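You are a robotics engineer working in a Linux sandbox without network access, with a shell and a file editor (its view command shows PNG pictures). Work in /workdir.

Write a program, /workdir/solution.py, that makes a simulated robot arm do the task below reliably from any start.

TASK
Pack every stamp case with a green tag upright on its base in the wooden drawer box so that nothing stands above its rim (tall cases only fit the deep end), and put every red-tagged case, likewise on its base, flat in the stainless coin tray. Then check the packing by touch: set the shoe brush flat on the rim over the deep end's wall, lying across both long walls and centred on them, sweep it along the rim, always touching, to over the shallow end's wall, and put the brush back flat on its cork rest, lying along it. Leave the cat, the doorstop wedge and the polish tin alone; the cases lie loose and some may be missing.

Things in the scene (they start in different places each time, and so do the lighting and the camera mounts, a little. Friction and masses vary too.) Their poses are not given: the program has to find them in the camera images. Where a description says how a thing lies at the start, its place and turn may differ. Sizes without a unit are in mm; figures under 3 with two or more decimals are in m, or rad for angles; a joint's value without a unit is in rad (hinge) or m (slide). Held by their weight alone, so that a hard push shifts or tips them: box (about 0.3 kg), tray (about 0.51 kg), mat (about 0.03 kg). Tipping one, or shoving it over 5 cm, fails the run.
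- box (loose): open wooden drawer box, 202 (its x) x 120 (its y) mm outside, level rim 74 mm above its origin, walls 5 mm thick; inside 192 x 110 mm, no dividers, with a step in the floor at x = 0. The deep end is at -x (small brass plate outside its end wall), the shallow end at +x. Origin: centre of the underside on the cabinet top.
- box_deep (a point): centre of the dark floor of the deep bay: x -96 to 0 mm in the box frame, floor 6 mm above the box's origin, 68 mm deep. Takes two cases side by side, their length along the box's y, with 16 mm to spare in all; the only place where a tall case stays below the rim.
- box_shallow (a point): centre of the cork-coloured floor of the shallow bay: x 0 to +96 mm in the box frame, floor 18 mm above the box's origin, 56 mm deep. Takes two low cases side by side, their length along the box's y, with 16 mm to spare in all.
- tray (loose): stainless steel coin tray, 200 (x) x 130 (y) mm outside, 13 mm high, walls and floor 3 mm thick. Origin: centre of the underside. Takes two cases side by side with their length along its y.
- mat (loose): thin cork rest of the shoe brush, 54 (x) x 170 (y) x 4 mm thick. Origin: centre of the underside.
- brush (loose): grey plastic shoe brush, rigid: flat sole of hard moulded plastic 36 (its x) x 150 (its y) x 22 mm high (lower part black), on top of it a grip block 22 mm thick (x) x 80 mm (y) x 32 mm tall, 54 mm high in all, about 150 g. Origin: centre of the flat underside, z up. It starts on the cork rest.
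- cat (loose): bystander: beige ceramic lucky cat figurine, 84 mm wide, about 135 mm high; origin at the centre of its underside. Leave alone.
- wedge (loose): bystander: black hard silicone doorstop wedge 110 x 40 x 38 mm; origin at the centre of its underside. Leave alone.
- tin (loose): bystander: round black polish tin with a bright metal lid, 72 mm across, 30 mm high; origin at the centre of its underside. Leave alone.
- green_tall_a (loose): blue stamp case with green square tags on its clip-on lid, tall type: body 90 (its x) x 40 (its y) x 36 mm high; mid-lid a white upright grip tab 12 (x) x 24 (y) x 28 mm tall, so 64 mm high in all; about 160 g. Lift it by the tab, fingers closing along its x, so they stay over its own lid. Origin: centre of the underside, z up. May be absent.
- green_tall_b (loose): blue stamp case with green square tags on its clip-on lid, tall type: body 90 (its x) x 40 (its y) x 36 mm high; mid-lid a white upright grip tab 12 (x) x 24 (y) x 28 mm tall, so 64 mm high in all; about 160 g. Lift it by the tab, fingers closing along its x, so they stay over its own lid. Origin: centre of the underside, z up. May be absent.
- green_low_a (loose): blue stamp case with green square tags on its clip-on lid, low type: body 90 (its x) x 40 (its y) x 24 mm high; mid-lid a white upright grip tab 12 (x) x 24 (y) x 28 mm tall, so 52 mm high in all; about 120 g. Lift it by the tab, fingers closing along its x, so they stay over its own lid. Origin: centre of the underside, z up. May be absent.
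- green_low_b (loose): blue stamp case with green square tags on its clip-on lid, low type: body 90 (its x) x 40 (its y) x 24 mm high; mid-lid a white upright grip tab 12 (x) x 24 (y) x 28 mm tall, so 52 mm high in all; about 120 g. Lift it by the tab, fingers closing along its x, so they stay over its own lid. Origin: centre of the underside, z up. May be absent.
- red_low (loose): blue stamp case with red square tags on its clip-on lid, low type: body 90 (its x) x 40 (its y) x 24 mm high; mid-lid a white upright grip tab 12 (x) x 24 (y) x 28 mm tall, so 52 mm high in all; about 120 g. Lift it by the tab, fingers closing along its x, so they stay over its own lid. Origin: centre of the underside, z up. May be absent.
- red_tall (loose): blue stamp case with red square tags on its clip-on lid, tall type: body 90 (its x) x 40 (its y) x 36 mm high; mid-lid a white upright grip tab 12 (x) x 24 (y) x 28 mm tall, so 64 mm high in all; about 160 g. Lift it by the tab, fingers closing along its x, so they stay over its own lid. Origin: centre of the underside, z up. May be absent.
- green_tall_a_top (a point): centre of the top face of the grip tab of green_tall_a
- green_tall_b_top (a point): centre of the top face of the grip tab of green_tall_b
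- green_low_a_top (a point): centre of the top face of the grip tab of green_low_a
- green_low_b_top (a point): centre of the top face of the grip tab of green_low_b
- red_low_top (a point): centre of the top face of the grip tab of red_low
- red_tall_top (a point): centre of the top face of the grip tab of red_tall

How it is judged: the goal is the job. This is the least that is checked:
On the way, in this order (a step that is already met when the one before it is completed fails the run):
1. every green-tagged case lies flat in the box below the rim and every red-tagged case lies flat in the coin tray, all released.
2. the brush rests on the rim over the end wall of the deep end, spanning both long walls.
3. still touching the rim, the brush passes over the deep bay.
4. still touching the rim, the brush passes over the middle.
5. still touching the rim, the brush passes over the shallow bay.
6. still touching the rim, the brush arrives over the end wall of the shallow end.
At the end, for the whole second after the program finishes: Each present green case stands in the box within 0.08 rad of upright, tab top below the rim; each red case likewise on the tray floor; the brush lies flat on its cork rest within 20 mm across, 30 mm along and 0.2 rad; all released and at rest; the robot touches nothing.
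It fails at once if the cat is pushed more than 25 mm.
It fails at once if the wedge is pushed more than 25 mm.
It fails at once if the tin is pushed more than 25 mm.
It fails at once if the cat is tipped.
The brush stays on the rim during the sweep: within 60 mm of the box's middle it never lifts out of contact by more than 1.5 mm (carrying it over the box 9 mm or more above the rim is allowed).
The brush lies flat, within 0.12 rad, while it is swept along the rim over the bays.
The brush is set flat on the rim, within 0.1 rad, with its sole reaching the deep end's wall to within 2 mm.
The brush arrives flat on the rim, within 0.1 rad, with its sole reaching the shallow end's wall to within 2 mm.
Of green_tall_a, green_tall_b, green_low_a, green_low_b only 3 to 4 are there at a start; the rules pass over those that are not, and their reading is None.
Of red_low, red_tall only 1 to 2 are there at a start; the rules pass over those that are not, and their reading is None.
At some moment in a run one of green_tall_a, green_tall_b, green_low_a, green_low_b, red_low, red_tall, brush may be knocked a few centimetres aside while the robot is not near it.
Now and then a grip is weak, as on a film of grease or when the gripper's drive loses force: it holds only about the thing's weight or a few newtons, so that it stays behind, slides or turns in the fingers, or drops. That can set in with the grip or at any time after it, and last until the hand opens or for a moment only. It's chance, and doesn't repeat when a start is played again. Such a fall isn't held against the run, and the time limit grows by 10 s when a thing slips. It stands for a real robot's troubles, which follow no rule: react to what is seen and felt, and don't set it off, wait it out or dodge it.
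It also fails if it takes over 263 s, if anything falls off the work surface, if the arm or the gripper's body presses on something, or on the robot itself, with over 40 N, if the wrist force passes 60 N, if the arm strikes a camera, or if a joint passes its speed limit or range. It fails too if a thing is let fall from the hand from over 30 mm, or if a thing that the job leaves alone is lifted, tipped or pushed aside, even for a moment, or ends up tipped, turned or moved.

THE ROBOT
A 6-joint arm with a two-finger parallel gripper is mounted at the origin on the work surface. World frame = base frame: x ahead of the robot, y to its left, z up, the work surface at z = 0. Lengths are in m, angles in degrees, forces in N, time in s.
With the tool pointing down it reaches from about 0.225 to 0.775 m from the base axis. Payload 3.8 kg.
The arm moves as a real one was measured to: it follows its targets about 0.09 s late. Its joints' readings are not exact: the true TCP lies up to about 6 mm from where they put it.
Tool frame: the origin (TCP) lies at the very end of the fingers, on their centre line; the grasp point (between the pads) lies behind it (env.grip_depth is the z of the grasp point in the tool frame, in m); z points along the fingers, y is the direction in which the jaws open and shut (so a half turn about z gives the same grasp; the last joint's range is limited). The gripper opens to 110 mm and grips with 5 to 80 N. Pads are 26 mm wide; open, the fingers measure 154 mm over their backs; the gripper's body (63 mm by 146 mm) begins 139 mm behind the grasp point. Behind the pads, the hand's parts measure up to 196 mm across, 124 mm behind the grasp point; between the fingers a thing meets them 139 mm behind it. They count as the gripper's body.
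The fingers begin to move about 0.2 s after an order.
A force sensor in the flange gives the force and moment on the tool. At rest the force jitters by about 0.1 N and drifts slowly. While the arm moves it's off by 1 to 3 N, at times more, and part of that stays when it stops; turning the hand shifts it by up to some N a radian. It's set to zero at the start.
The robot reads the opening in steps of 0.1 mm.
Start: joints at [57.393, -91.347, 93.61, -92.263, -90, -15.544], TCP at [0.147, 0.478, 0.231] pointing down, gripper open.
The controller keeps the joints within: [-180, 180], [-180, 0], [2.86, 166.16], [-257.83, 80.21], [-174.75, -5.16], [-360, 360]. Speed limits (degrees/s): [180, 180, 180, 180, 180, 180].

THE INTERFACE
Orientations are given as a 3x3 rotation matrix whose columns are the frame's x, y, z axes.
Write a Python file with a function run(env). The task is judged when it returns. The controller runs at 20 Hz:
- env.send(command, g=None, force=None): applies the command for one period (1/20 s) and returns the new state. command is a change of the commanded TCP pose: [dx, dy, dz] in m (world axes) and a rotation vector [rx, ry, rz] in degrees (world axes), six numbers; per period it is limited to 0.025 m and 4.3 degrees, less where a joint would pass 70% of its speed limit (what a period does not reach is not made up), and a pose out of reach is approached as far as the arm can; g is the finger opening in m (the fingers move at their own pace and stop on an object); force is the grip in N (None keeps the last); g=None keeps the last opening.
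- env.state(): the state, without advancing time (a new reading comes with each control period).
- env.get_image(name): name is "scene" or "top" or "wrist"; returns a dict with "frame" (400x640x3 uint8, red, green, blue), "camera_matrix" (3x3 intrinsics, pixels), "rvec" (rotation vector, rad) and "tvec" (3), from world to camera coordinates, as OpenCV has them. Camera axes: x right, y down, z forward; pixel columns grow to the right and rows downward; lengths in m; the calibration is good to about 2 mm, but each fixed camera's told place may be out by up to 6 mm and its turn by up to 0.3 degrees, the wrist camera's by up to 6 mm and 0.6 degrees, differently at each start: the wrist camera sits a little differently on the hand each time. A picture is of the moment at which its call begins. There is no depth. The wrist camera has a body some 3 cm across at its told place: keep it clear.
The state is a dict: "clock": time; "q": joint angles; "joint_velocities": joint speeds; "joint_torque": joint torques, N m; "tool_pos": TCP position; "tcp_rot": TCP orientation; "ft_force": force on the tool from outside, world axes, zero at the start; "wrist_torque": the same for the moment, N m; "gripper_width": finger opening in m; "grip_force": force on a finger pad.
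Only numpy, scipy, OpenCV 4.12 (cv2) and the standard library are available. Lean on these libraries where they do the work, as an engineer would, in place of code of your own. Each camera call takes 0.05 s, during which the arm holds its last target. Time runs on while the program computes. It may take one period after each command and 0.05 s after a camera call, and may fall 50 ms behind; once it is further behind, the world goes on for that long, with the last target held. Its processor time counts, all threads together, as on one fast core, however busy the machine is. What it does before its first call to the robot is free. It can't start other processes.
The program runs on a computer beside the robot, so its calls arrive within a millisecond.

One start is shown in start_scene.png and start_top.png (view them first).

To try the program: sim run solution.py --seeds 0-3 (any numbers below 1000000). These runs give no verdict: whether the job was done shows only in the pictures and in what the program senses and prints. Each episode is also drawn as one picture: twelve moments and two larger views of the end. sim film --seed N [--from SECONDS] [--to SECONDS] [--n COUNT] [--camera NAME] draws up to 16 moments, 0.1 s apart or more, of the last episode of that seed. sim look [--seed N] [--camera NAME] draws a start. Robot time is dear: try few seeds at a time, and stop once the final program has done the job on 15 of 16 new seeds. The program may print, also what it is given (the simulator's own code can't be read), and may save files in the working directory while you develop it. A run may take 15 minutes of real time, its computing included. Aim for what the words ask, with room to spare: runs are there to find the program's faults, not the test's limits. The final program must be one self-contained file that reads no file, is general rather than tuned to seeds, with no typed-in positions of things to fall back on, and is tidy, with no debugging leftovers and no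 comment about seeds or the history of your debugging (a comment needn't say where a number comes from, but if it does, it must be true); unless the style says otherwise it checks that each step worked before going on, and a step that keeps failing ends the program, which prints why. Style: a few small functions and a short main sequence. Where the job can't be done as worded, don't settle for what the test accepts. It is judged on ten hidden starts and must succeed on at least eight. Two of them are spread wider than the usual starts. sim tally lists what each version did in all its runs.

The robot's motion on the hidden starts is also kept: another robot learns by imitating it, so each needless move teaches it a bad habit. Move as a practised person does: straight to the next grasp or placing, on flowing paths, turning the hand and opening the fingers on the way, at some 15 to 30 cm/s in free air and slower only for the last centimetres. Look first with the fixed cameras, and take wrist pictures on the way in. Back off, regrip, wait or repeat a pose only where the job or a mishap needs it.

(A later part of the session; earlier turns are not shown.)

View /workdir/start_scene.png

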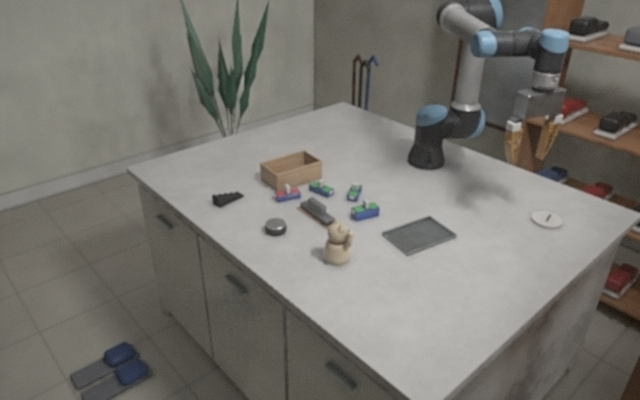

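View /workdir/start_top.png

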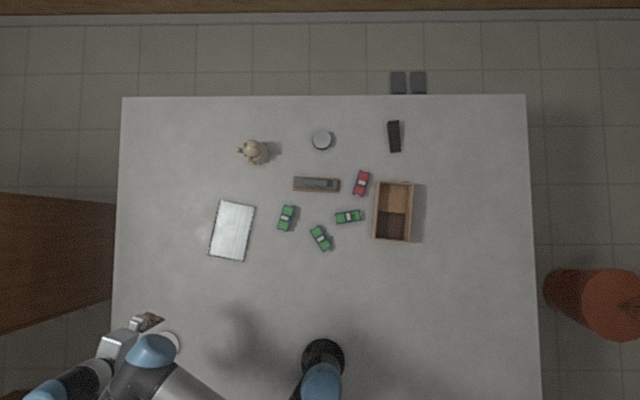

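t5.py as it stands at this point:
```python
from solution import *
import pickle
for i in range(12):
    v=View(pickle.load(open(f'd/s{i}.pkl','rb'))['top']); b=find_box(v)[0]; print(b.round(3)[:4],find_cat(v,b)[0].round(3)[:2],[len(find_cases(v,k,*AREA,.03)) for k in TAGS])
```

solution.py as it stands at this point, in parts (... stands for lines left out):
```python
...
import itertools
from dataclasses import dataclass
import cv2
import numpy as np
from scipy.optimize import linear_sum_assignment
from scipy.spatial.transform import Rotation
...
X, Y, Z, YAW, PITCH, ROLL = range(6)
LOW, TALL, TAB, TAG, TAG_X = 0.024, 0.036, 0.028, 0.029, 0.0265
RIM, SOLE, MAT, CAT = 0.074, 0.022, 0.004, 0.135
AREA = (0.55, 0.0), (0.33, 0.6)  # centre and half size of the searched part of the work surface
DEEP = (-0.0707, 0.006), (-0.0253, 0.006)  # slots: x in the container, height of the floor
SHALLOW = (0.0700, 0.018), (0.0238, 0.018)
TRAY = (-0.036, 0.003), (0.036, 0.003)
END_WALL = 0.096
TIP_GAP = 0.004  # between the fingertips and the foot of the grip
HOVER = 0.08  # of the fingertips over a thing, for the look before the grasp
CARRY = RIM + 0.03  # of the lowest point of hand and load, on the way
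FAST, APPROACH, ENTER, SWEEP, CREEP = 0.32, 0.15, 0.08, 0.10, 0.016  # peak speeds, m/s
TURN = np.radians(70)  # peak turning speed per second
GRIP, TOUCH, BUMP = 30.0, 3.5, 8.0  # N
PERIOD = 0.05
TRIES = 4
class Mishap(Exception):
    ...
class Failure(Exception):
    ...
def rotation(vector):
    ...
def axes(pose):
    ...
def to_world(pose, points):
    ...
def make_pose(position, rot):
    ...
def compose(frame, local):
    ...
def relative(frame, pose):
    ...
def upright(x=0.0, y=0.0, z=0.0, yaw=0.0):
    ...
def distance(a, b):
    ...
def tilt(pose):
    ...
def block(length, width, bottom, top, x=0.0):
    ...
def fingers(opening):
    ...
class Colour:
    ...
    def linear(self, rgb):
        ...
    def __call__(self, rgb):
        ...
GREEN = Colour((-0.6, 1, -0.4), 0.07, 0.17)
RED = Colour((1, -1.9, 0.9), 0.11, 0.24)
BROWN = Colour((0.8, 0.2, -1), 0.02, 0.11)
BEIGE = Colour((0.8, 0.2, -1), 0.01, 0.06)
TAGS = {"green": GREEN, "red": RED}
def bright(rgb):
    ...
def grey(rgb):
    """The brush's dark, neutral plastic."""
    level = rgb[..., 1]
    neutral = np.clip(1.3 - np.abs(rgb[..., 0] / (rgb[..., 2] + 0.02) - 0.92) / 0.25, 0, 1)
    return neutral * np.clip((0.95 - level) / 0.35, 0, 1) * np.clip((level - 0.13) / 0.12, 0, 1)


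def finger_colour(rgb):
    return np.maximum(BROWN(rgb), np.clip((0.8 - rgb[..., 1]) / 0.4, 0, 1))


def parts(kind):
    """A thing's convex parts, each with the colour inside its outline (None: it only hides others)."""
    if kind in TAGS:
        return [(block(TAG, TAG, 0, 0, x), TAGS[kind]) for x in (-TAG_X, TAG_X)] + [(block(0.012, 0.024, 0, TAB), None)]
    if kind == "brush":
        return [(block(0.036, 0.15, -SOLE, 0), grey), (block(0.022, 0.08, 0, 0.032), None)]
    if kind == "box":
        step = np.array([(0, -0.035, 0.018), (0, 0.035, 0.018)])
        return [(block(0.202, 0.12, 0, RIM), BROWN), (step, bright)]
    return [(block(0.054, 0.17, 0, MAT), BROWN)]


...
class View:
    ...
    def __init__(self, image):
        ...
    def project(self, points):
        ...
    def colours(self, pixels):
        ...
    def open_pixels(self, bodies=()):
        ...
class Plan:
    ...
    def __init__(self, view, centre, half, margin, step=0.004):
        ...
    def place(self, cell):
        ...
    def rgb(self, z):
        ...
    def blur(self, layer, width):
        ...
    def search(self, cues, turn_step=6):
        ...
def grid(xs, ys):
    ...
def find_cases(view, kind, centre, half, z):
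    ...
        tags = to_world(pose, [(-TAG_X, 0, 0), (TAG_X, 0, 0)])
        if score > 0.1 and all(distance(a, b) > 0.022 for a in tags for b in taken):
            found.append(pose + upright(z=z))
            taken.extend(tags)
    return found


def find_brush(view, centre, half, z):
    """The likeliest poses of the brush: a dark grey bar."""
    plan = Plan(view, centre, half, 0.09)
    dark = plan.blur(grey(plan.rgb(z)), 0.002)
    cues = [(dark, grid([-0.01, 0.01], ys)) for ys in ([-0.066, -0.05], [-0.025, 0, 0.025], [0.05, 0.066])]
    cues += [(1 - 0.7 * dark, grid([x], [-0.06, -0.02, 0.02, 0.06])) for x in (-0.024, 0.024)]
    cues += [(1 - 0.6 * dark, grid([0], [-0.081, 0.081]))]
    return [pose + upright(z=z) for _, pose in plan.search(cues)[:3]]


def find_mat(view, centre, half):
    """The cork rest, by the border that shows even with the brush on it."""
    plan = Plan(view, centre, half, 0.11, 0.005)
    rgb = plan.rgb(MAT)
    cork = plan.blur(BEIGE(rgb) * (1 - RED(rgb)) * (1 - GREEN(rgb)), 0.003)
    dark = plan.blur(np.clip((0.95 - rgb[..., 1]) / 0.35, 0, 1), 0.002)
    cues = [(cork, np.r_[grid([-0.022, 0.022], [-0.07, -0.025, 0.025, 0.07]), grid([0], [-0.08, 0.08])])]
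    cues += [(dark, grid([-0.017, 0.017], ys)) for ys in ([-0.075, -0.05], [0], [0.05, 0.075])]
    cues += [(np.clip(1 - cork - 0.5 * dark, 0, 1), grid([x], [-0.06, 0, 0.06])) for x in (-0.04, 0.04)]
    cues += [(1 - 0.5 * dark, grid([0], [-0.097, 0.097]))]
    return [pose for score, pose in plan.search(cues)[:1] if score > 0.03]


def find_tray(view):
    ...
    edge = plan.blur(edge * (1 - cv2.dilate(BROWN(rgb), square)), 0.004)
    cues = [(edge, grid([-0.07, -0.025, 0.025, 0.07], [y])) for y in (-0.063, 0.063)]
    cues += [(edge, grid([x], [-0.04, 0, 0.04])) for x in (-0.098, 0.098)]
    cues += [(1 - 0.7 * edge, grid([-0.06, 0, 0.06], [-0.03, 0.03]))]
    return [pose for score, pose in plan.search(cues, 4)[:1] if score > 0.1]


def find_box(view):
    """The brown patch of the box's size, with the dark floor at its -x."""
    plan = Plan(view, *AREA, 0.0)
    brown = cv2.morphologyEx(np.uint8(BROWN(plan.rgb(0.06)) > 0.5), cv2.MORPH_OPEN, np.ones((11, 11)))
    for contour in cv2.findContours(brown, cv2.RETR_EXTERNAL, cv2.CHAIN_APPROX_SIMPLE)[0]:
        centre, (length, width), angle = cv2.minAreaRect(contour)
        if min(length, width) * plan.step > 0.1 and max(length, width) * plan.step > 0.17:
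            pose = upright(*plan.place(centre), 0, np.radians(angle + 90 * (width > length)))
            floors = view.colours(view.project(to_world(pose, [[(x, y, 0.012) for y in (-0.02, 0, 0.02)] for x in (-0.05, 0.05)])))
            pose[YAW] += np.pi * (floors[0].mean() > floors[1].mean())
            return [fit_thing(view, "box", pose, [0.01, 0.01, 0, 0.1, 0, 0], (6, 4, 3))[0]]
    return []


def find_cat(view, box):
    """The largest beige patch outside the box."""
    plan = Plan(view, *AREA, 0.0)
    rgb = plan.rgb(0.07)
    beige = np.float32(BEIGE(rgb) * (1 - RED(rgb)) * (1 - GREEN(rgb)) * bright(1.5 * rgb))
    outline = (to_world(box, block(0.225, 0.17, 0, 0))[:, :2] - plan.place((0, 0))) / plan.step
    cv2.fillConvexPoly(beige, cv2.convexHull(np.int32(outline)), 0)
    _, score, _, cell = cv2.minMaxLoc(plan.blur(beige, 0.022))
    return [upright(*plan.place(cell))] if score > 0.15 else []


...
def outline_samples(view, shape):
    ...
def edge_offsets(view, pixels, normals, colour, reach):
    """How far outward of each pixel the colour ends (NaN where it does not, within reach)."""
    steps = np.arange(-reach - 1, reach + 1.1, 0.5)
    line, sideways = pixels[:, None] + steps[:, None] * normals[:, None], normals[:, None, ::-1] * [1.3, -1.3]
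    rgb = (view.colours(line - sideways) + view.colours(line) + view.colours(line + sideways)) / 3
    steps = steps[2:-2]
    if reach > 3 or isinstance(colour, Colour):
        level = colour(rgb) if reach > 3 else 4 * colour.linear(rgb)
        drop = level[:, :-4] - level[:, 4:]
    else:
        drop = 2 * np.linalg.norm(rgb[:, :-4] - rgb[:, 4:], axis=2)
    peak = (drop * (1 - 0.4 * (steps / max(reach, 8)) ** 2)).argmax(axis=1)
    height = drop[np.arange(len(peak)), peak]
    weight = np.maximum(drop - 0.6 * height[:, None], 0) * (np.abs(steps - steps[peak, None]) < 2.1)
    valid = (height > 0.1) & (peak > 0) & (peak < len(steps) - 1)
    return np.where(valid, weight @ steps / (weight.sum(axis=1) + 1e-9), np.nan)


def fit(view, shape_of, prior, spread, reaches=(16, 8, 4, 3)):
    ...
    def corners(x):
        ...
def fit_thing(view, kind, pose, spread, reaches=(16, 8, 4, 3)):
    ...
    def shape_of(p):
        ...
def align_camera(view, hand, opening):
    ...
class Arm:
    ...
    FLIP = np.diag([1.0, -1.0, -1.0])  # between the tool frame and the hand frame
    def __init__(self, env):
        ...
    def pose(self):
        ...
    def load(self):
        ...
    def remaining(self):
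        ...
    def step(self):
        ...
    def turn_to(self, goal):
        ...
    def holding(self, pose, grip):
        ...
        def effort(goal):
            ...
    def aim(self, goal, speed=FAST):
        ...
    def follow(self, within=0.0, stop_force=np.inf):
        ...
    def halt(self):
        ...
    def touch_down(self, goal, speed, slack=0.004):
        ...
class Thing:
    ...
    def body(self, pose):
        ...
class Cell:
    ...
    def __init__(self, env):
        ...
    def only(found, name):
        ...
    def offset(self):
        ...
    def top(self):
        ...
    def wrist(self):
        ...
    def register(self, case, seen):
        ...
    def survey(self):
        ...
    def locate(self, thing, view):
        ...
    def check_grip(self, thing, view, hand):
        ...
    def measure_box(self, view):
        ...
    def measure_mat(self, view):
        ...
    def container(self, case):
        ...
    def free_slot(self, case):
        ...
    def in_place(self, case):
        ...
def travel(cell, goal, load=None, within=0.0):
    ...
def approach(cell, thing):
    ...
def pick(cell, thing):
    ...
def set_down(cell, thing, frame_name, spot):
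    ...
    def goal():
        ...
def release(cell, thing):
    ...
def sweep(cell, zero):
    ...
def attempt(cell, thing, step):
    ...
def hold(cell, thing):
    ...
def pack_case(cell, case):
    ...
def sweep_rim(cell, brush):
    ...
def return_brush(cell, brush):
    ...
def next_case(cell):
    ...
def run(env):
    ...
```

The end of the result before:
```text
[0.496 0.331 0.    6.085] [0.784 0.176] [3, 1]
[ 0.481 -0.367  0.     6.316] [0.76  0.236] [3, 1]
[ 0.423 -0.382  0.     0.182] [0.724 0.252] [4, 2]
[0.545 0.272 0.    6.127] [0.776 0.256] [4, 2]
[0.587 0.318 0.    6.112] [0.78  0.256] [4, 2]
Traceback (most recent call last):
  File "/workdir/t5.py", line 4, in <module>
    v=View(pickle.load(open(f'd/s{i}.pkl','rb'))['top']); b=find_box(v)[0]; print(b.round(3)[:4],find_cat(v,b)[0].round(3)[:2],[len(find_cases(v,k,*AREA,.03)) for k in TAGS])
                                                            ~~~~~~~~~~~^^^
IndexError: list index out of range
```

```bash
cd /workdir; python3 - <<'E'
s=open('solution.py').read()
i=s.index('def find_box');j=s.index('def find_cat')
s=s[:i]+'''def find_box(view):
    """The brown patch of the box's size, with the dark floor at its -x."""
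    plan = Plan(view, *AREA, 0.0)
    brown = BROWN(plan.rgb(0.06))
    for threshold in (0.35, 0.2, 0.55, 0.1, 0.75):
        patches = cv2.morphologyEx(np.uint8(plan.blur(brown, 0.003) > threshold), cv2.MORPH_OPEN, np.ones((11, 11)))
        for contour in cv2.findContours(patches, cv2.RETR_EXTERNAL, cv2.CHAIN_APPROX_SIMPLE)[0]:
            centre, size, angle = cv2.minAreaRect(contour)
            if 0.11 < min(size) * plan.step < 0.17 and 0.185 < max(size) * plan.step < 0.235:
                pose = upright(*plan.place(centre), 0, np.radians(angle + 90 * (size[1] > size[0])))
                floors = to_world(pose, [block(0.04, 0.04, 0.012, 0.012, x) for x in (-0.05, 0.05)])
                back, front = view.colours(view.project(floors)).mean(axis=(1, 2))
                pose[YAW] += np.pi * (back > front)
                return [fit_thing(view, "box", pose, [0.01, 0.01, 0, 0.1, 0, 0], (6, 4, 3))[0]]
    return []


'''+s[j:]
open('solution.py','w').write(s)
E
python3 t5.py && cat solution.py hook.py > dev.py && sim run dev.py --seeds 0-1
```

```text
[0.496 0.331 0.    6.087] [0.784 0.176] [3, 1]
[ 0.481 -0.367  0.     6.315] [0.76  0.236] [3, 1]
[ 0.423 -0.382  0.     0.181] [0.724 0.252] [4, 2]
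[0.545 0.272 0.    6.127] [0.776 0.256] [4, 2]
[0.587 0.318 0.    6.113] [0.78  0.256] [4, 2]
[0.517 0.231 0.    6.229] [0.688 0.252] [4, 1]
[ 0.421 -0.384  0.     6.194] [0.756 0.208] [4, 2]
[ 0.575 -0.295  0.     6.176] [0.776 0.208] [3, 1]
[0.371 0.36  0.    0.113] [0.704 0.232] [4, 2]
[0.49  0.304 0.    6.139] [0.704 0.244] [3, 1]
[ 0.481 -0.352  0.     0.108] [0.708 0.192] [4, 2]
[0.453 0.398 0.    6.098] [0.7   0.208] [4, 2]
seed 0: ran (53.1 s, 0.1 s of it while the program computed)
  peaks (forces smoothed over 0.04 s; joint_speed as a share of its limit): {'wrist_N': 17.79, 'joint_speed': 0.51}
  printed:
    1.9 seen green [429.6, 207.9, 32.8, -87.3, 0.0, 0.0]
    3.1  picked lid 33.7 0.036 grip [0.0, 0.0, -4.2]
    5.4  in hand [-0.5, 0.2, -3.9, 1563.5, -0.0, 0.0]
    7.7  touch early -4.2 F 15.2
    8.1  released [-70.5, 0.1, 37.9, 1571.4, -0.6, -7.6] box [492.8, 330.0, 2.9, 6094.5]
    10.7 seen green [535.1, 21.9, 35.0, 44.1, 81.8, -235.1]
    11.9  picked lid 35.8 0.036 grip [0.5, 0.0, -4.6]
    14.0  in hand [2.3, 0.1, -8.0, 1563.2, 0.1, 0.0]
    15.3  touch early 26.2 F 17.9
    15.3 s, green: it touched down +26 mm from the expected height.
    15.8  in hand [2.3, 0.1, -8.2, 1565.2, 0.0, 0.0]
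    17.2  touch early 25.7 F 15.4
    17.2 s, green: it touched down +26 mm from the expected height.
    17.8  in hand [2.3, 0.1, -8.0, 1566.6, 0.0, 0.0]
    19.1  touch early 23.2 F 21.1
    19.1 s, green: it touched down +23 mm from the expected height.
    19.7  in hand [2.4, 0.1, -8.2, 1565.6, 0.0, 0.0]
    21.8  touch early -0.3 F 13.7
    22.1  released [-25.0, 0.2, 38.9, 1570.1, 10.4, -13.8] box [489.6, 330.8, 3.0, 6092.1]
    24.3 seen green [571.2, -78.1, 21.6, -1586.2, 0.0, 0.0]
    25.6  picked lid 22.5 0.024 grip [-0.6, 0.0, -3.8]
    27.9  in hand [-0.3, 0.0, -4.0, -1572.4, 0.0, 0.0]
    29.9  touch early -4.6 F 16.6
    30.3  released [70.1, 0.2, 38.2, -1574.5, -4.2, 7.0] box [489.5, 330.6, 3.2, 6092.1]
    31.8 seen red [676.4, 211.7, 35.5, 279.8, 0.0, 0.0]
    32.9  picked lid 35.9 0.036 grip [-0.0, 0.0, -3.9]
    36.2  in hand [-0.1, 0.3, -6.6, 1570.2, -0.0, -0.0]
    37.7  touch early 0.3 F 8.8
    38.0  released [-36.1, -0.1, 39.6, 1570.2, 2.3, -12.1] box [489.5, 330.6, 3.2, 6092.1]
    40.1 seen brush [675.0, 65.0, 24.4, 128.0, 0.0, 0.0]
    41.3  picked lid 24.4 0.022 grip [-0.1, 0.0, -4.3]
    43.6  in hand [0.0, 0.4, -2.9, 1571.6, -0.0, -0.0]
    44.8  touch early -4.8 F 18.2
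    47.9 sweep F [0.7, 18.2, 2.9, 3.7, 4.7, 3.5, 5.2, 5.0, 5.6, 6.1, 8.0, 7.8, 6.9, 6.7, 7.8, 6.9, 7.1] z [99.6, 97.8, 97.8, 98.0, 98.2, 98.5] Fx [-1.2, -1.8, -3.1, -2.7, -2.7, -2.7, -3.3, -3.0, -3.3]
    49.1  in hand [-0.0, 0.2, -3.4, 1570.0, 0.0, 0.0]
    50.8  touch early -2.2 F 11.7
    51.2  released [0.1, -0.2, 25.4, 5.7, -18.8, 7.2] box [487.8, 329.6, 3.5, 6091.8]
    Done.
    log 21884
seed 1: ran (51.46 s, 0.46 s of it while the program computed)
  peaks (forces smoothed over 0.04 s; joint_speed as a share of its limit): {'wrist_N': 16.75, 'joint_speed': 0.44}
  printed:
    3.1 seen green [479.4, -60.6, 33.8, -1256.4, 0.0, 0.0]
    4.2  picked lid 34.2 0.036 grip [0.2, 0.0, -4.1]
    6.4  in hand [-0.1, -0.1, -4.7, 1569.2, 0.0, 0.0]
    8.7  touch early -4.2 F 16.4
    9.1  released [-70.4, -0.3, 38.8, -1572.7, 4.6, -4.3] box [427.7, -392.2, 2.2, 184.2]
    10.2 seen green [418.5, -213.8, 22.8, 1479.5, 0.0, 0.0]
    11.4  picked lid 22.6 0.024 grip [-0.2, 0.0, -4.2]
    12.7  in hand [-0.4, -0.0, -4.9, -1573.5, -0.0, -0.0]
    14.8  touch early -3.5 F 11.5
    15.1  released [70.1, -0.0, 39.0, 1569.7, 3.5, 1.9] box [427.9, -392.0, 2.3, 183.1]
    16.2 seen green [595.5, -201.2, 33.4, 1099.5, 0.0, 0.0]
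    17.4  picked lid 34.3 0.036 grip [0.9, 0.0, -4.5]
    19.1  in hand [0.2, -0.0, -4.4, -1573.8, -0.0, -0.0]
    21.5  touch early -4.1 F 17.1
    21.8  released [-24.9, -0.3, 38.8, 1572.0, 7.3, 5.6] box [428.1, -392.4, 2.3, 184.1]
    24.3 seen green [633.7, 53.8, 22.3, 648.6, 0.0, 0.0]
    25.6  picked lid 22.8 0.024 grip [0.4, 0.0, -4.4]
    28.3  in hand [0.2, -0.1, -5.2, -1571.1, -0.0, -0.0]
    30.4  touch early -4.2 F 15.2
    30.7  released [24.3, -0.3, 38.9, 1568.7, 1.2, 4.9] box [428.1, -392.2, 2.0, 182.7]
    33.4 seen red [537.4, 147.0, 24.7, 747.7, 0.0, 0.0]
    34.6  picked lid 24.0 0.024 grip [0.1, 0.0, -4.6]
    36.1  in hand [0.1, -0.1, -4.8, -1571.7, -0.0, 0.0]
    37.6  touch early 0.5 F 11.7
    38.0  released [-36.0, 0.0, 27.0, 1572.9, -1.9, 0.9] box [428.1, -392.2, 2.0, 182.7]
    39.3 seen red [440.1, 184.2, 35.9, -841.0, 0.0, 0.0]
    40.4  picked lid 35.3 0.036 grip [0.0, 0.0, -4.6]
    42.1  in hand [0.2, 0.1, -5.0, 1566.7, 0.0, -0.0]
    43.6  touch early 0.4 F 10.6
    43.9  released [36.2, 0.2, 39.4, -1563.9, -5.4, -1.9] box [428.1, -392.2, 2.0, 182.7]
    47.4 s, brush: the wrist camera does not find it.
    47.9 s, brush: the wrist camera does not find it.
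    49.2 s, brush: the wrist camera does not find it.
    49.6 s, brush: the wrist camera does not find it.
    50.0 s, brush: the wrist camera does not find it.
    Stopped: brush: the wrist camera does not find it, after 4 earlier tries.
    log 56968
seed 0 drawn, picture: /workdir/pics/film_17_0.png
seed 1 drawn, picture: /workdir/pics/film_17_1.png
2 run
```

```bash
cd /workdir; cat > v5.py <<'E'
import pickle,cv2,numpy as np,sys
ims=[]
for a in sys.argv[1:]:
    k,t0,t1=a.split(':'); P,L=pickle.load(open(f'd/r{k}.pkl','rb'))
    for p in P:
        if float(t0)<=p['s']['clock']<=float(t1): ims.append(cv2.putText(p['frame'][...,::-1].copy(),'%s %.2f'%(k,p['s']['clock']),(5,20),0,.7,(0,255,255),2))
ims=ims[:12]
while len(ims)%3: ims.append(ims[0]*0)
cv2.imwrite('o.png',np.vstack([np.hstack(ims[k:k+3]) for k in range(0,len(ims),3)]))
E
python3 v5.py 21884:8.5:14.2 56968:44:48.5
```

View /workdir/o.png

View /workdir/pics/film_17_0.png

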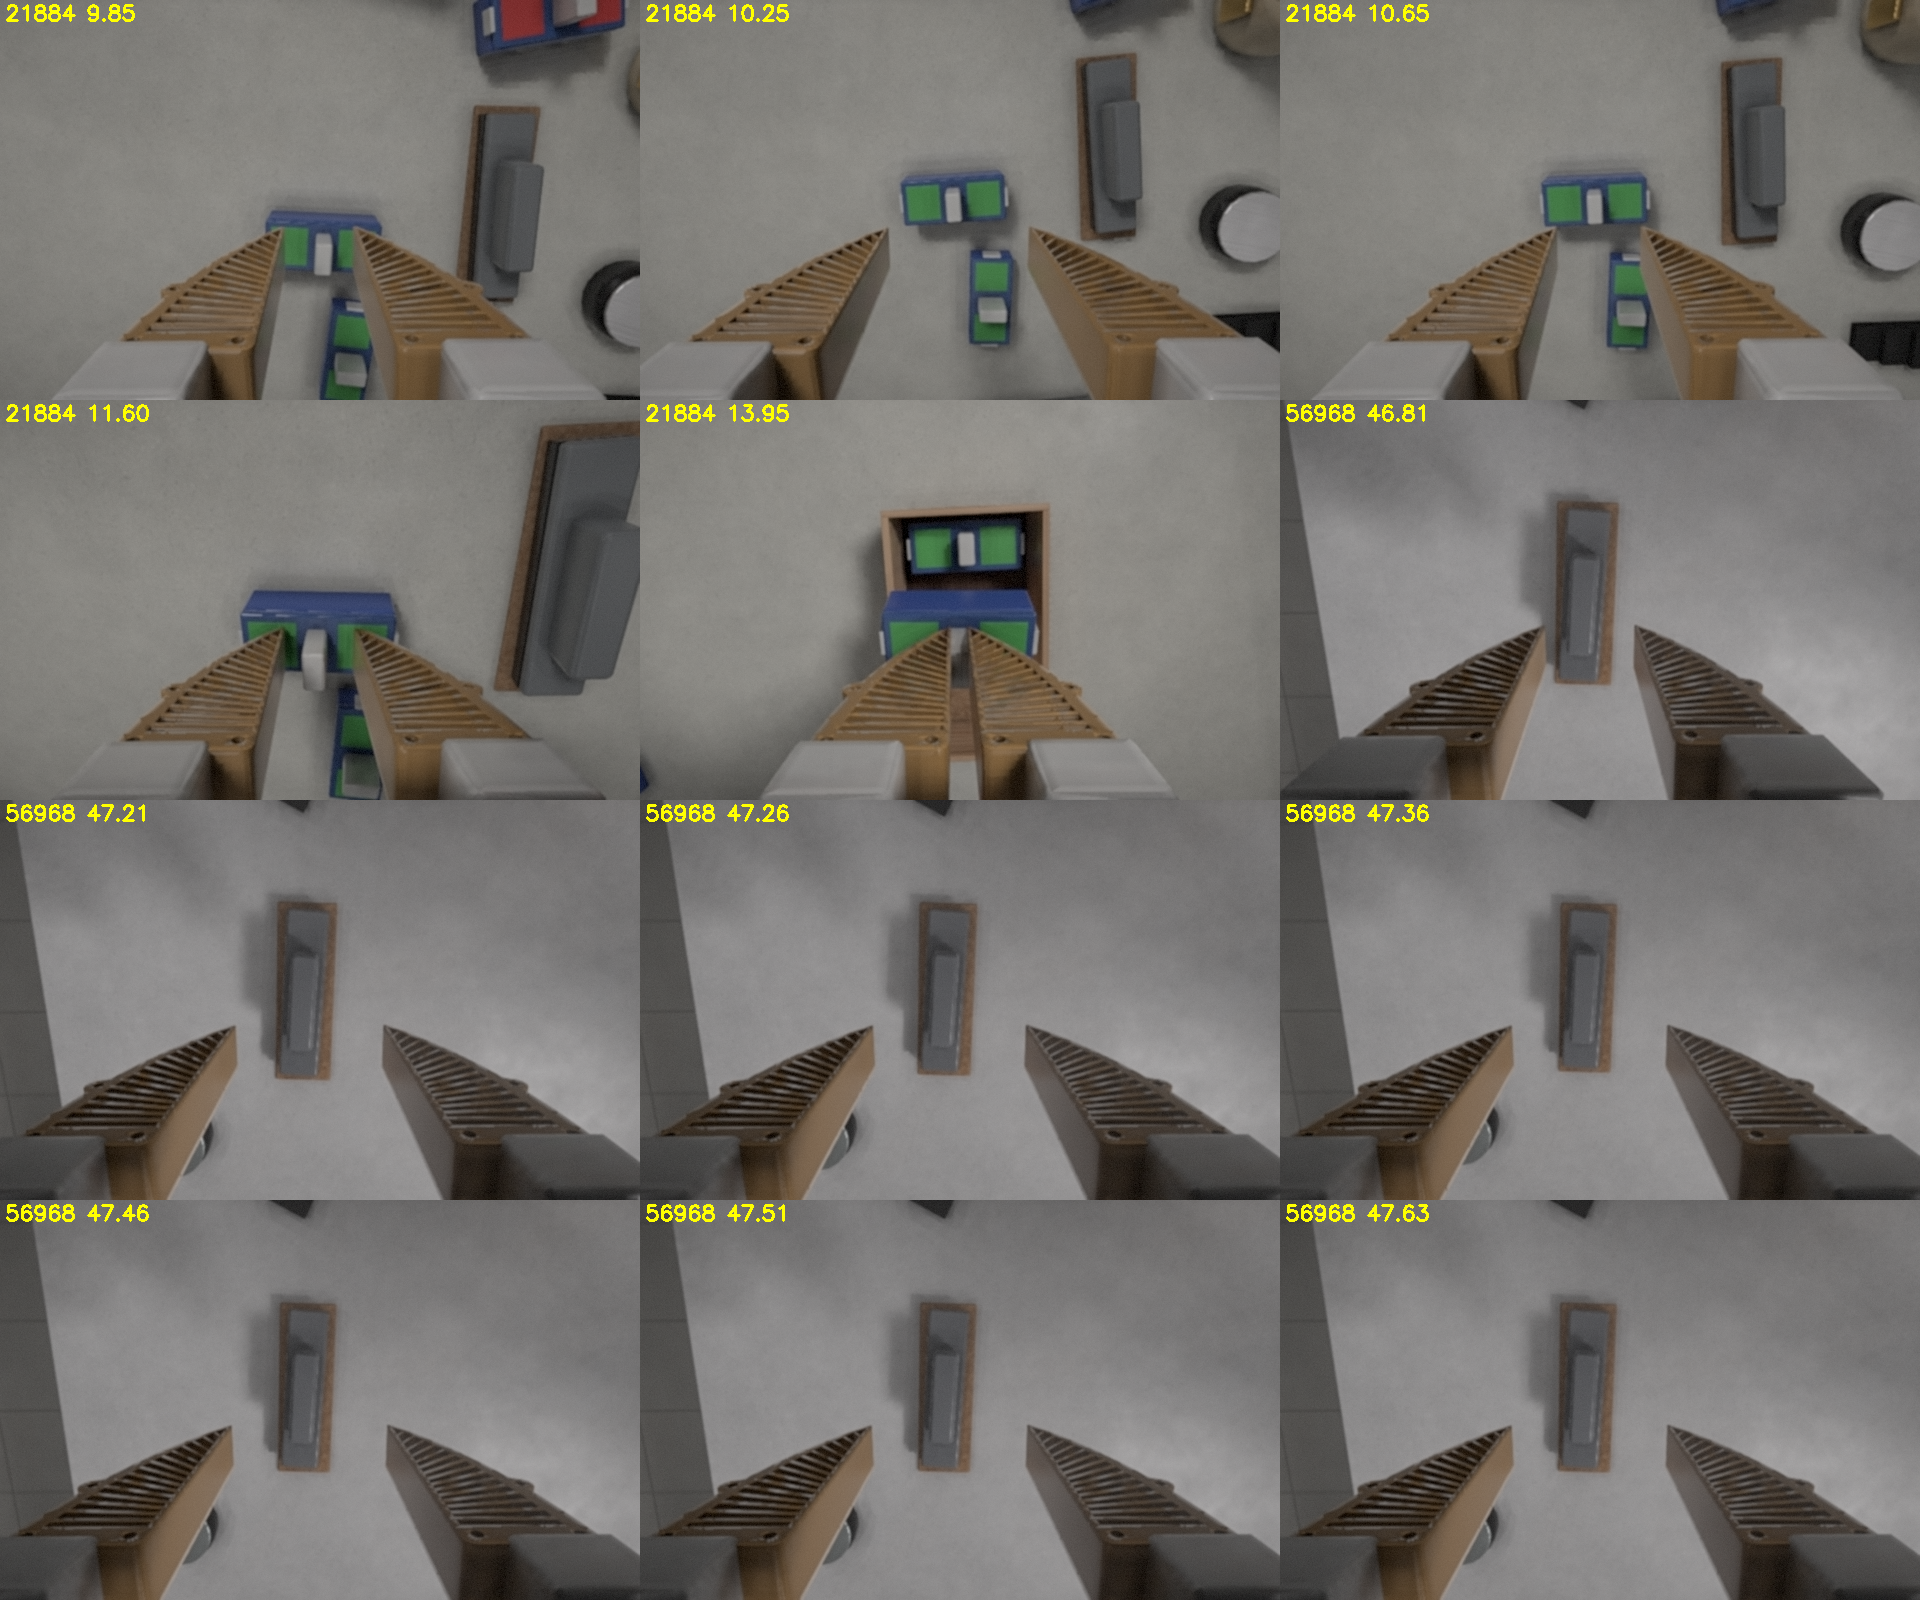

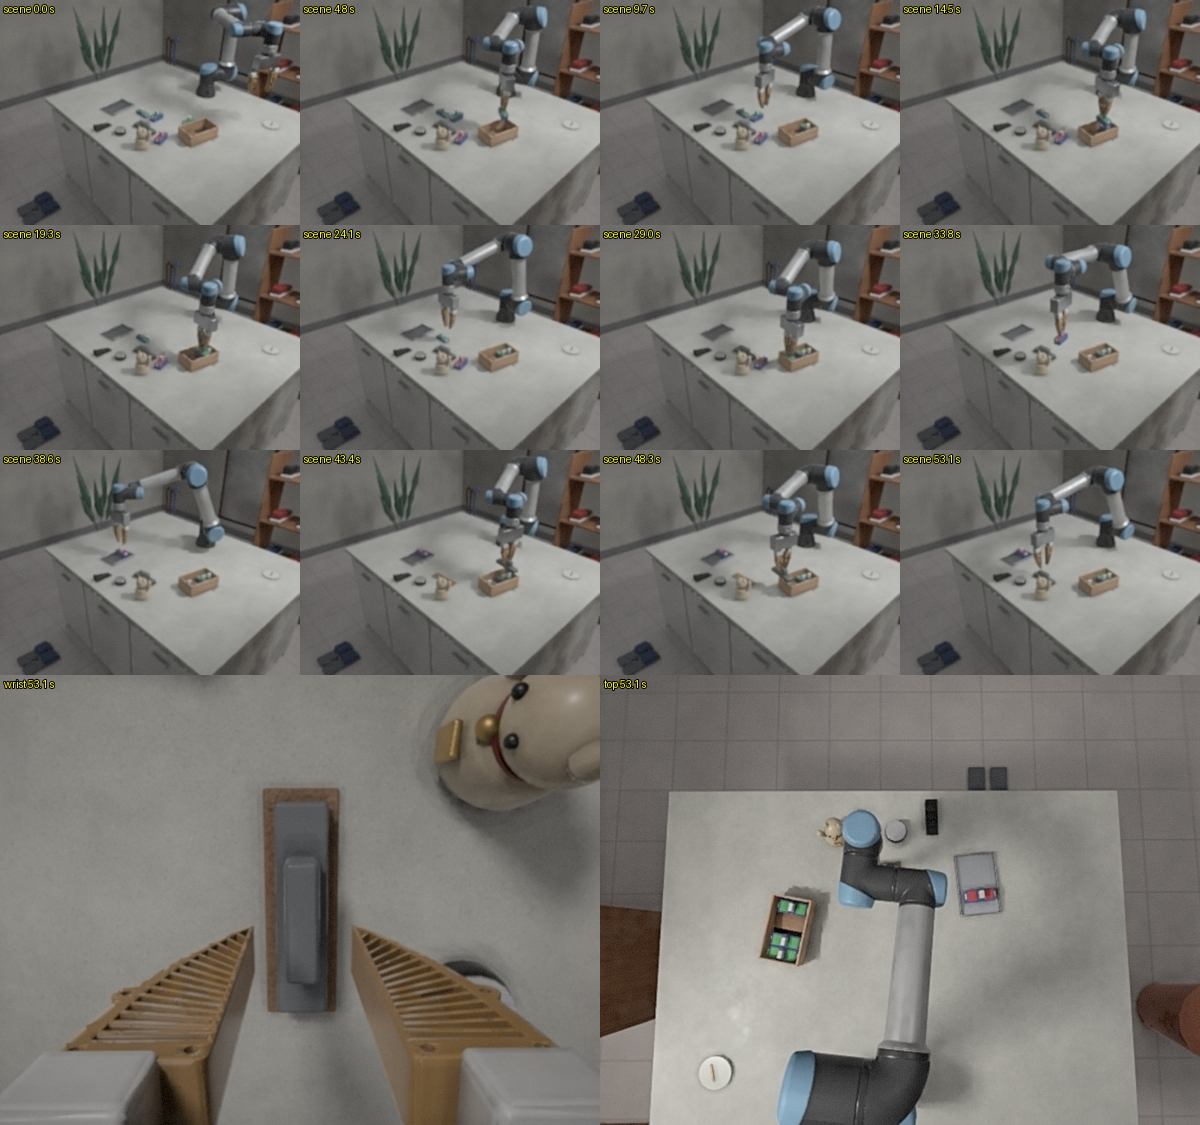

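```bash
cd /workdir; cat > ed.py <<'E'
s=open('solution.py').read()
def rep(a,b,new):
    global s
    i=s.index(a); j=s.index(b,i) if b else len(s); s=s[:i]+new+s[j:]
def sub(a,b):
    global s
    assert a in s,a
    s=s.replace(a,b)
def save(): open('solution.py','w').write(s)
E
python3 - <<'E'
from ed import *
rep('def grey','def finger_colour','')
sub('''    if kind == "brush":
        return [(block(0.036, 0.15, -SOLE, 0), grey),''','''    if kind == "brush":
        return [(block(0.036, 0.15, 0, 0), ANY),''')
sub('TAGS = {','ANY = "any"  # an outline known only as a change of colour\nTAGS = {')
sub("if reach > 3 or isinstance(colour, Colour):","if isinstance(colour, Colour) or reach > 3 and colour is not ANY:")
rep('def find_brush','def find_mat','''def find_brush(view, centre, half, z):
    """The likeliest poses of the brush: a grey bar with edges all round."""
    plan = Plan(view, centre, half, 0.08, 0.003)
    rgb = plan.rgb(z)
    grey = plan.blur((1 - BEIGE(rgb)) * np.clip((1.05 - rgb[..., 1]) / 0.2, 0, 1), 0.001)
    edge = np.clip(cv2.morphologyEx(rgb, cv2.MORPH_GRADIENT, np.ones((3, 3))).sum(axis=2) / 0.25, 0, 1)
    cues = [(grey, grid([-0.012, 0.012], ys)) for ys in ([-0.068, -0.04], [0.04, 0.068])]
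    cues += [(edge, grid([x], [-0.065, -0.03, 0, 0.03, 0.065])) for x in (-0.018, 0.018)]
    cues += [(edge, grid([-0.008, 0.008], [-0.075, 0.075])), (1 - 0.7 * edge, grid([-0.006, 0.006], [-0.063, 0.063]))]
    return [pose + upright(z=z) for _, pose in plan.search(cues, 5)[:4]]


''')
save()
E
cat > t6.py <<'E'
from solution import *
import solution as S,pickle,time
np.set_printoptions(precision=1,suppress=True,linewidth=200)
def hand(s): return make_pose(s['tool_pos'],s['tcp_rot']@Arm.FLIP)
def views(P):
    m=align_camera(View(P[0]),hand(P[0]['s']),.11046)[0]
    for p in P[1:]:
        if p.get('name')=='top': continue
        v=View(p); R=rotation(m[3:]); v.rot,v.shift=R@v.rot,R@v.shift+m[:3]; s=p['s']
        v.blockers=[to_world(hand(s),f) for f in fingers(s['gripper_width'])]; v.t=s['clock'];v.hand=hand(s);v.w=s['gripper_width']
        yield v
if __name__=='__main__':
  R=[]
  for P in [pickle.load(open(f'd/r{k}.pkl','rb'))[0] for k in(21884,56968)]+[pickle.load(open(f'd/p{k}.pkl','rb'))[1] for k in(480,425)]:
    mat=None
    for v in views(P):
        if v.w<.03: continue
        for kind in TAGS:
          for g in find_cases(v,kind,v.hand,.12,.03):
            u=v.project(g[:3])
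            if u[1]>205 or u[1]<60: continue
            f=lambda p:[(to_world(p[:6],block(p[6],p[7],0,0,x)),TAGS[kind]) for x in(-TAG_X,TAG_X)]+[(to_world(p[:6],block(.012,.024,0,TAB)),None)]
            p,m=fit(v,f,np.r_[g,.029,.029],np.array([.005,.005,.01,.1,0,0,.002,.002]),(8,4,3,3)); 
            if m>.9: R.append(p[[2,6,7]]*1e3)
        for c in([.688,.099],[.675,.065],[.697,-.08]):
          if distance(c,v.hand)<.025 and v.hand[2]>.08:
            t=time.time(); G=find_brush(v,v.hand,.07,.026); t=time.time()-t
            print(round(v.t,1),round(t,3),[(p[:4]*1e3,round(m,2)) for p,m in (fit_thing(v,'brush',g,[.004,.004,.005,.06,0,0],(6,4,3)) for g in G[:3])]);break
  R=np.array(R);print(len(R),R[:,1:].mean(0),R[:,1:].std(0),np.sort(R[:,0]))
E
python3 t6.py
```

```text
46.8 0.01 [(array([ 707.9,  -84.5,   30.9, -101.3]), np.float64(0.64)), (array([725.1, -83.1,  29. , 269.2]), np.float64(0.33)), (array([ 701.1, -134.6,   27.4, -182.8]), np.float64(0.17))]
47.2 0.011 [(array([708.1, -84.5,  31.7, -99.5]), np.float64(0.67)), (array([724.8, -83.5,  29.7, 252.5]), np.float64(0.32)), (array([ 702. , -135.3,   25.1, -175.5]), np.float64(0.28))]
47.3 0.011 [(array([708.9, -84.4,  31.8, -79.6]), np.float64(0.68)), (array([726.9, -83.7,  31.6, 241.4]), np.float64(0.3)), (array([ 702. , -137.2,   23.3, -165.6]), np.float64(0.32))]
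47.4 0.01 [(array([ 704.6,  -83.9,   31.8, -141.5]), np.float64(0.48)), (array([725.7, -83.1,  28.6, 264.2]), np.float64(0.36)), (array([ 696.5, -110.4,   27.1, -245.5]), np.float64(0.31))]
47.5 0.01 [(array([711.1, -84.4,  32.6, -36.5]), np.float64(0.75)), (array([726.9, -82.9,  30.8, 248.4]), np.float64(0.35)), (array([ 695.3, -136.4,   27.8,  -39.6]), np.float64(0.43))]
47.5 0.01 [(array([711.1, -84.7,  33.3, -37.2]), np.float64(0.82)), (array([724.7, -83.2,  30. , 248. ]), np.float64(0.34)), (array([ 695.1, -143.2,   28. ,  -36.2]), np.float64(0.37))]
47.6 0.01 [(array([711. , -84.7,  33. , -35.6]), np.float64(0.78)), (array([ 695.2, -140.2,   28.1,  -37.2]), np.float64(0.4)), (array([ 696.4, -111.9,   28.7,  -39. ]), np.float64(0.6))]
47.9 0.01 [(array([ 704.4,  -84.1,   30.8, -147.2]), np.float64(0.49)), (array([ 701.5, -132.7,   23.5,  -84.7]), np.float64(0.32)), (array([ 707.1, -103.8,   20. , -143. ]), np.float64(0.4))]
48.3 0.01 [(array([711.1, -84.7,  33.6, -38.2]), np.float64(0.71)), (array([ 700. , -139.7,   25.9, -193.1]), np.float64(0.25)), (array([711.3, -99. ,  24.9, -37.2]), np.float64(0.6))]
48.8 0.01 [(array([ 706.1,  -91.2,   43.1, -124.4]), np.float64(0.46)), (array([ 694.6, -161.9,   27.1,  -35.6]), np.float64(0.34)), (array([725.5, -84.1,  29.9, 263.9]), np.float64(0.43))]
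49.2 0.01 [(array([708. , -84.4,  30.8, -97.6]), np.float64(0.64)), (array([ 696.5, -138.5,   26.2,  -86.2]), np.float64(0.23)), (array([725.8, -83.6,  29.2, 263.5]), np.float64(0.39))]
49.2 0.01 [(array([ 707.6,  -84.3,   30.8, -107. ]), np.float64(0.59)), (array([ 695.4, -135.7,   27. ,  -37.6]), np.float64(0.39)), (array([ 711.4, -141.2,   24.2, -536. ]), np.float64(0.23))]
49.4 0.01 [(array([709.1, -84.6,  32. , -85.6]), np.float64(0.69)), (array([727. , -82.4,  29. , 267.9]), np.float64(0.36)), (array([ 699.4, -154.6,   26.3,  -91.2]), np.float64(0.3))]
49.5 0.01 [(array([711.2, -84.9,  32.5, -34.5]), np.float64(0.74)), (array([ 695.5, -136.9,   28. ,  -35.1]), np.float64(0.38)), (array([711.1, -98.6,  27. , -34.7]), np.float64(0.6))]
49.6 0.01 [(array([ 708.9,  -92.6,   21. , -146.4]), np.float64(0.46)), (array([725.3, -83.2,  30.5, 269.1]), np.float64(0.36)), (array([ 695.5, -135.7,   27.3,  -36.7]), np.float64(0.39))]
49.6 0.01 [(array([708.3, -84.5,  31.9, -98.1]), np.float64(0.71)), (array([ 695.4, -135.7,   27.2,  -37.2]), np.float64(0.41)), (array([725.2, -83.2,  30.2, 262.1]), np.float64(0.42))]
49.8 0.011 [(array([709.7, -91.5,  47.8, -49.8]), np.float64(0.77)), (array([ 695.4, -135.7,   27.1,  -37.7]), np.float64(0.39)), (array([725.3, -83.9,  30.3, 239.6]), np.float64(0.38))]
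49.8 0.011 [(array([709.7, -84.3,  31.3, -74.6]), np.float64(0.69)), (array([725.1, -82.5,  28. , 233.7]), np.float64(0.3)), (array([ 695.4, -138.6,   28.3,  -36.5]), np.float64(0.42))]
50.0 0.011 [(array([711.3, -84.7,  32.2, -36.1]), np.float64(0.86)), (array([725.6, -83.7,  30. , 267.5]), np.float64(0.3)), (array([ 695.3, -139.2,   26.8,  -38.4]), np.float64(0.39))]
50.0 0.011 [(array([709.5, -84.6,  31.8, -77.3]), np.float64(0.71)), (array([ 695.5, -137.5,   27.5,  -35.8]), np.float64(0.41)), (array([724.1, -84. ,  30.8, 249.5]), np.float64(0.38))]
27.6 0.01 [(array([693. ,  99.4,  25.4,  46.9]), np.float64(0.5)), (array([  635.1,   114.2,    36.9, -1582.6]), np.float64(0.46)), (array([637.2,  76.7,  28.7, 750.5]), np.float64(0.35))]
28.2 0.01 [(array([687.6, 102.3,  32.8, -26.6]), np.float64(0.94)), (array([ 703.5,  140.8,   31.9, -259.6]), np.float64(0.31)), (array([ 669.7,   40.7,   26. , -454.4]), np.float64(0.18))]
30 [28.6 30.7] [0.1 0.1] [20.3 20.5 20.6 20.8 20.9 20.9 21.2 21.3 21.6 21.7 21.8 21.9 21.9 22.1 22.2 22.4 22.9 31.8 32.3 32.5 32.6 32.9 33.1 34.2 34.3 35.  35.8 40.5 40.9 41. ]
```

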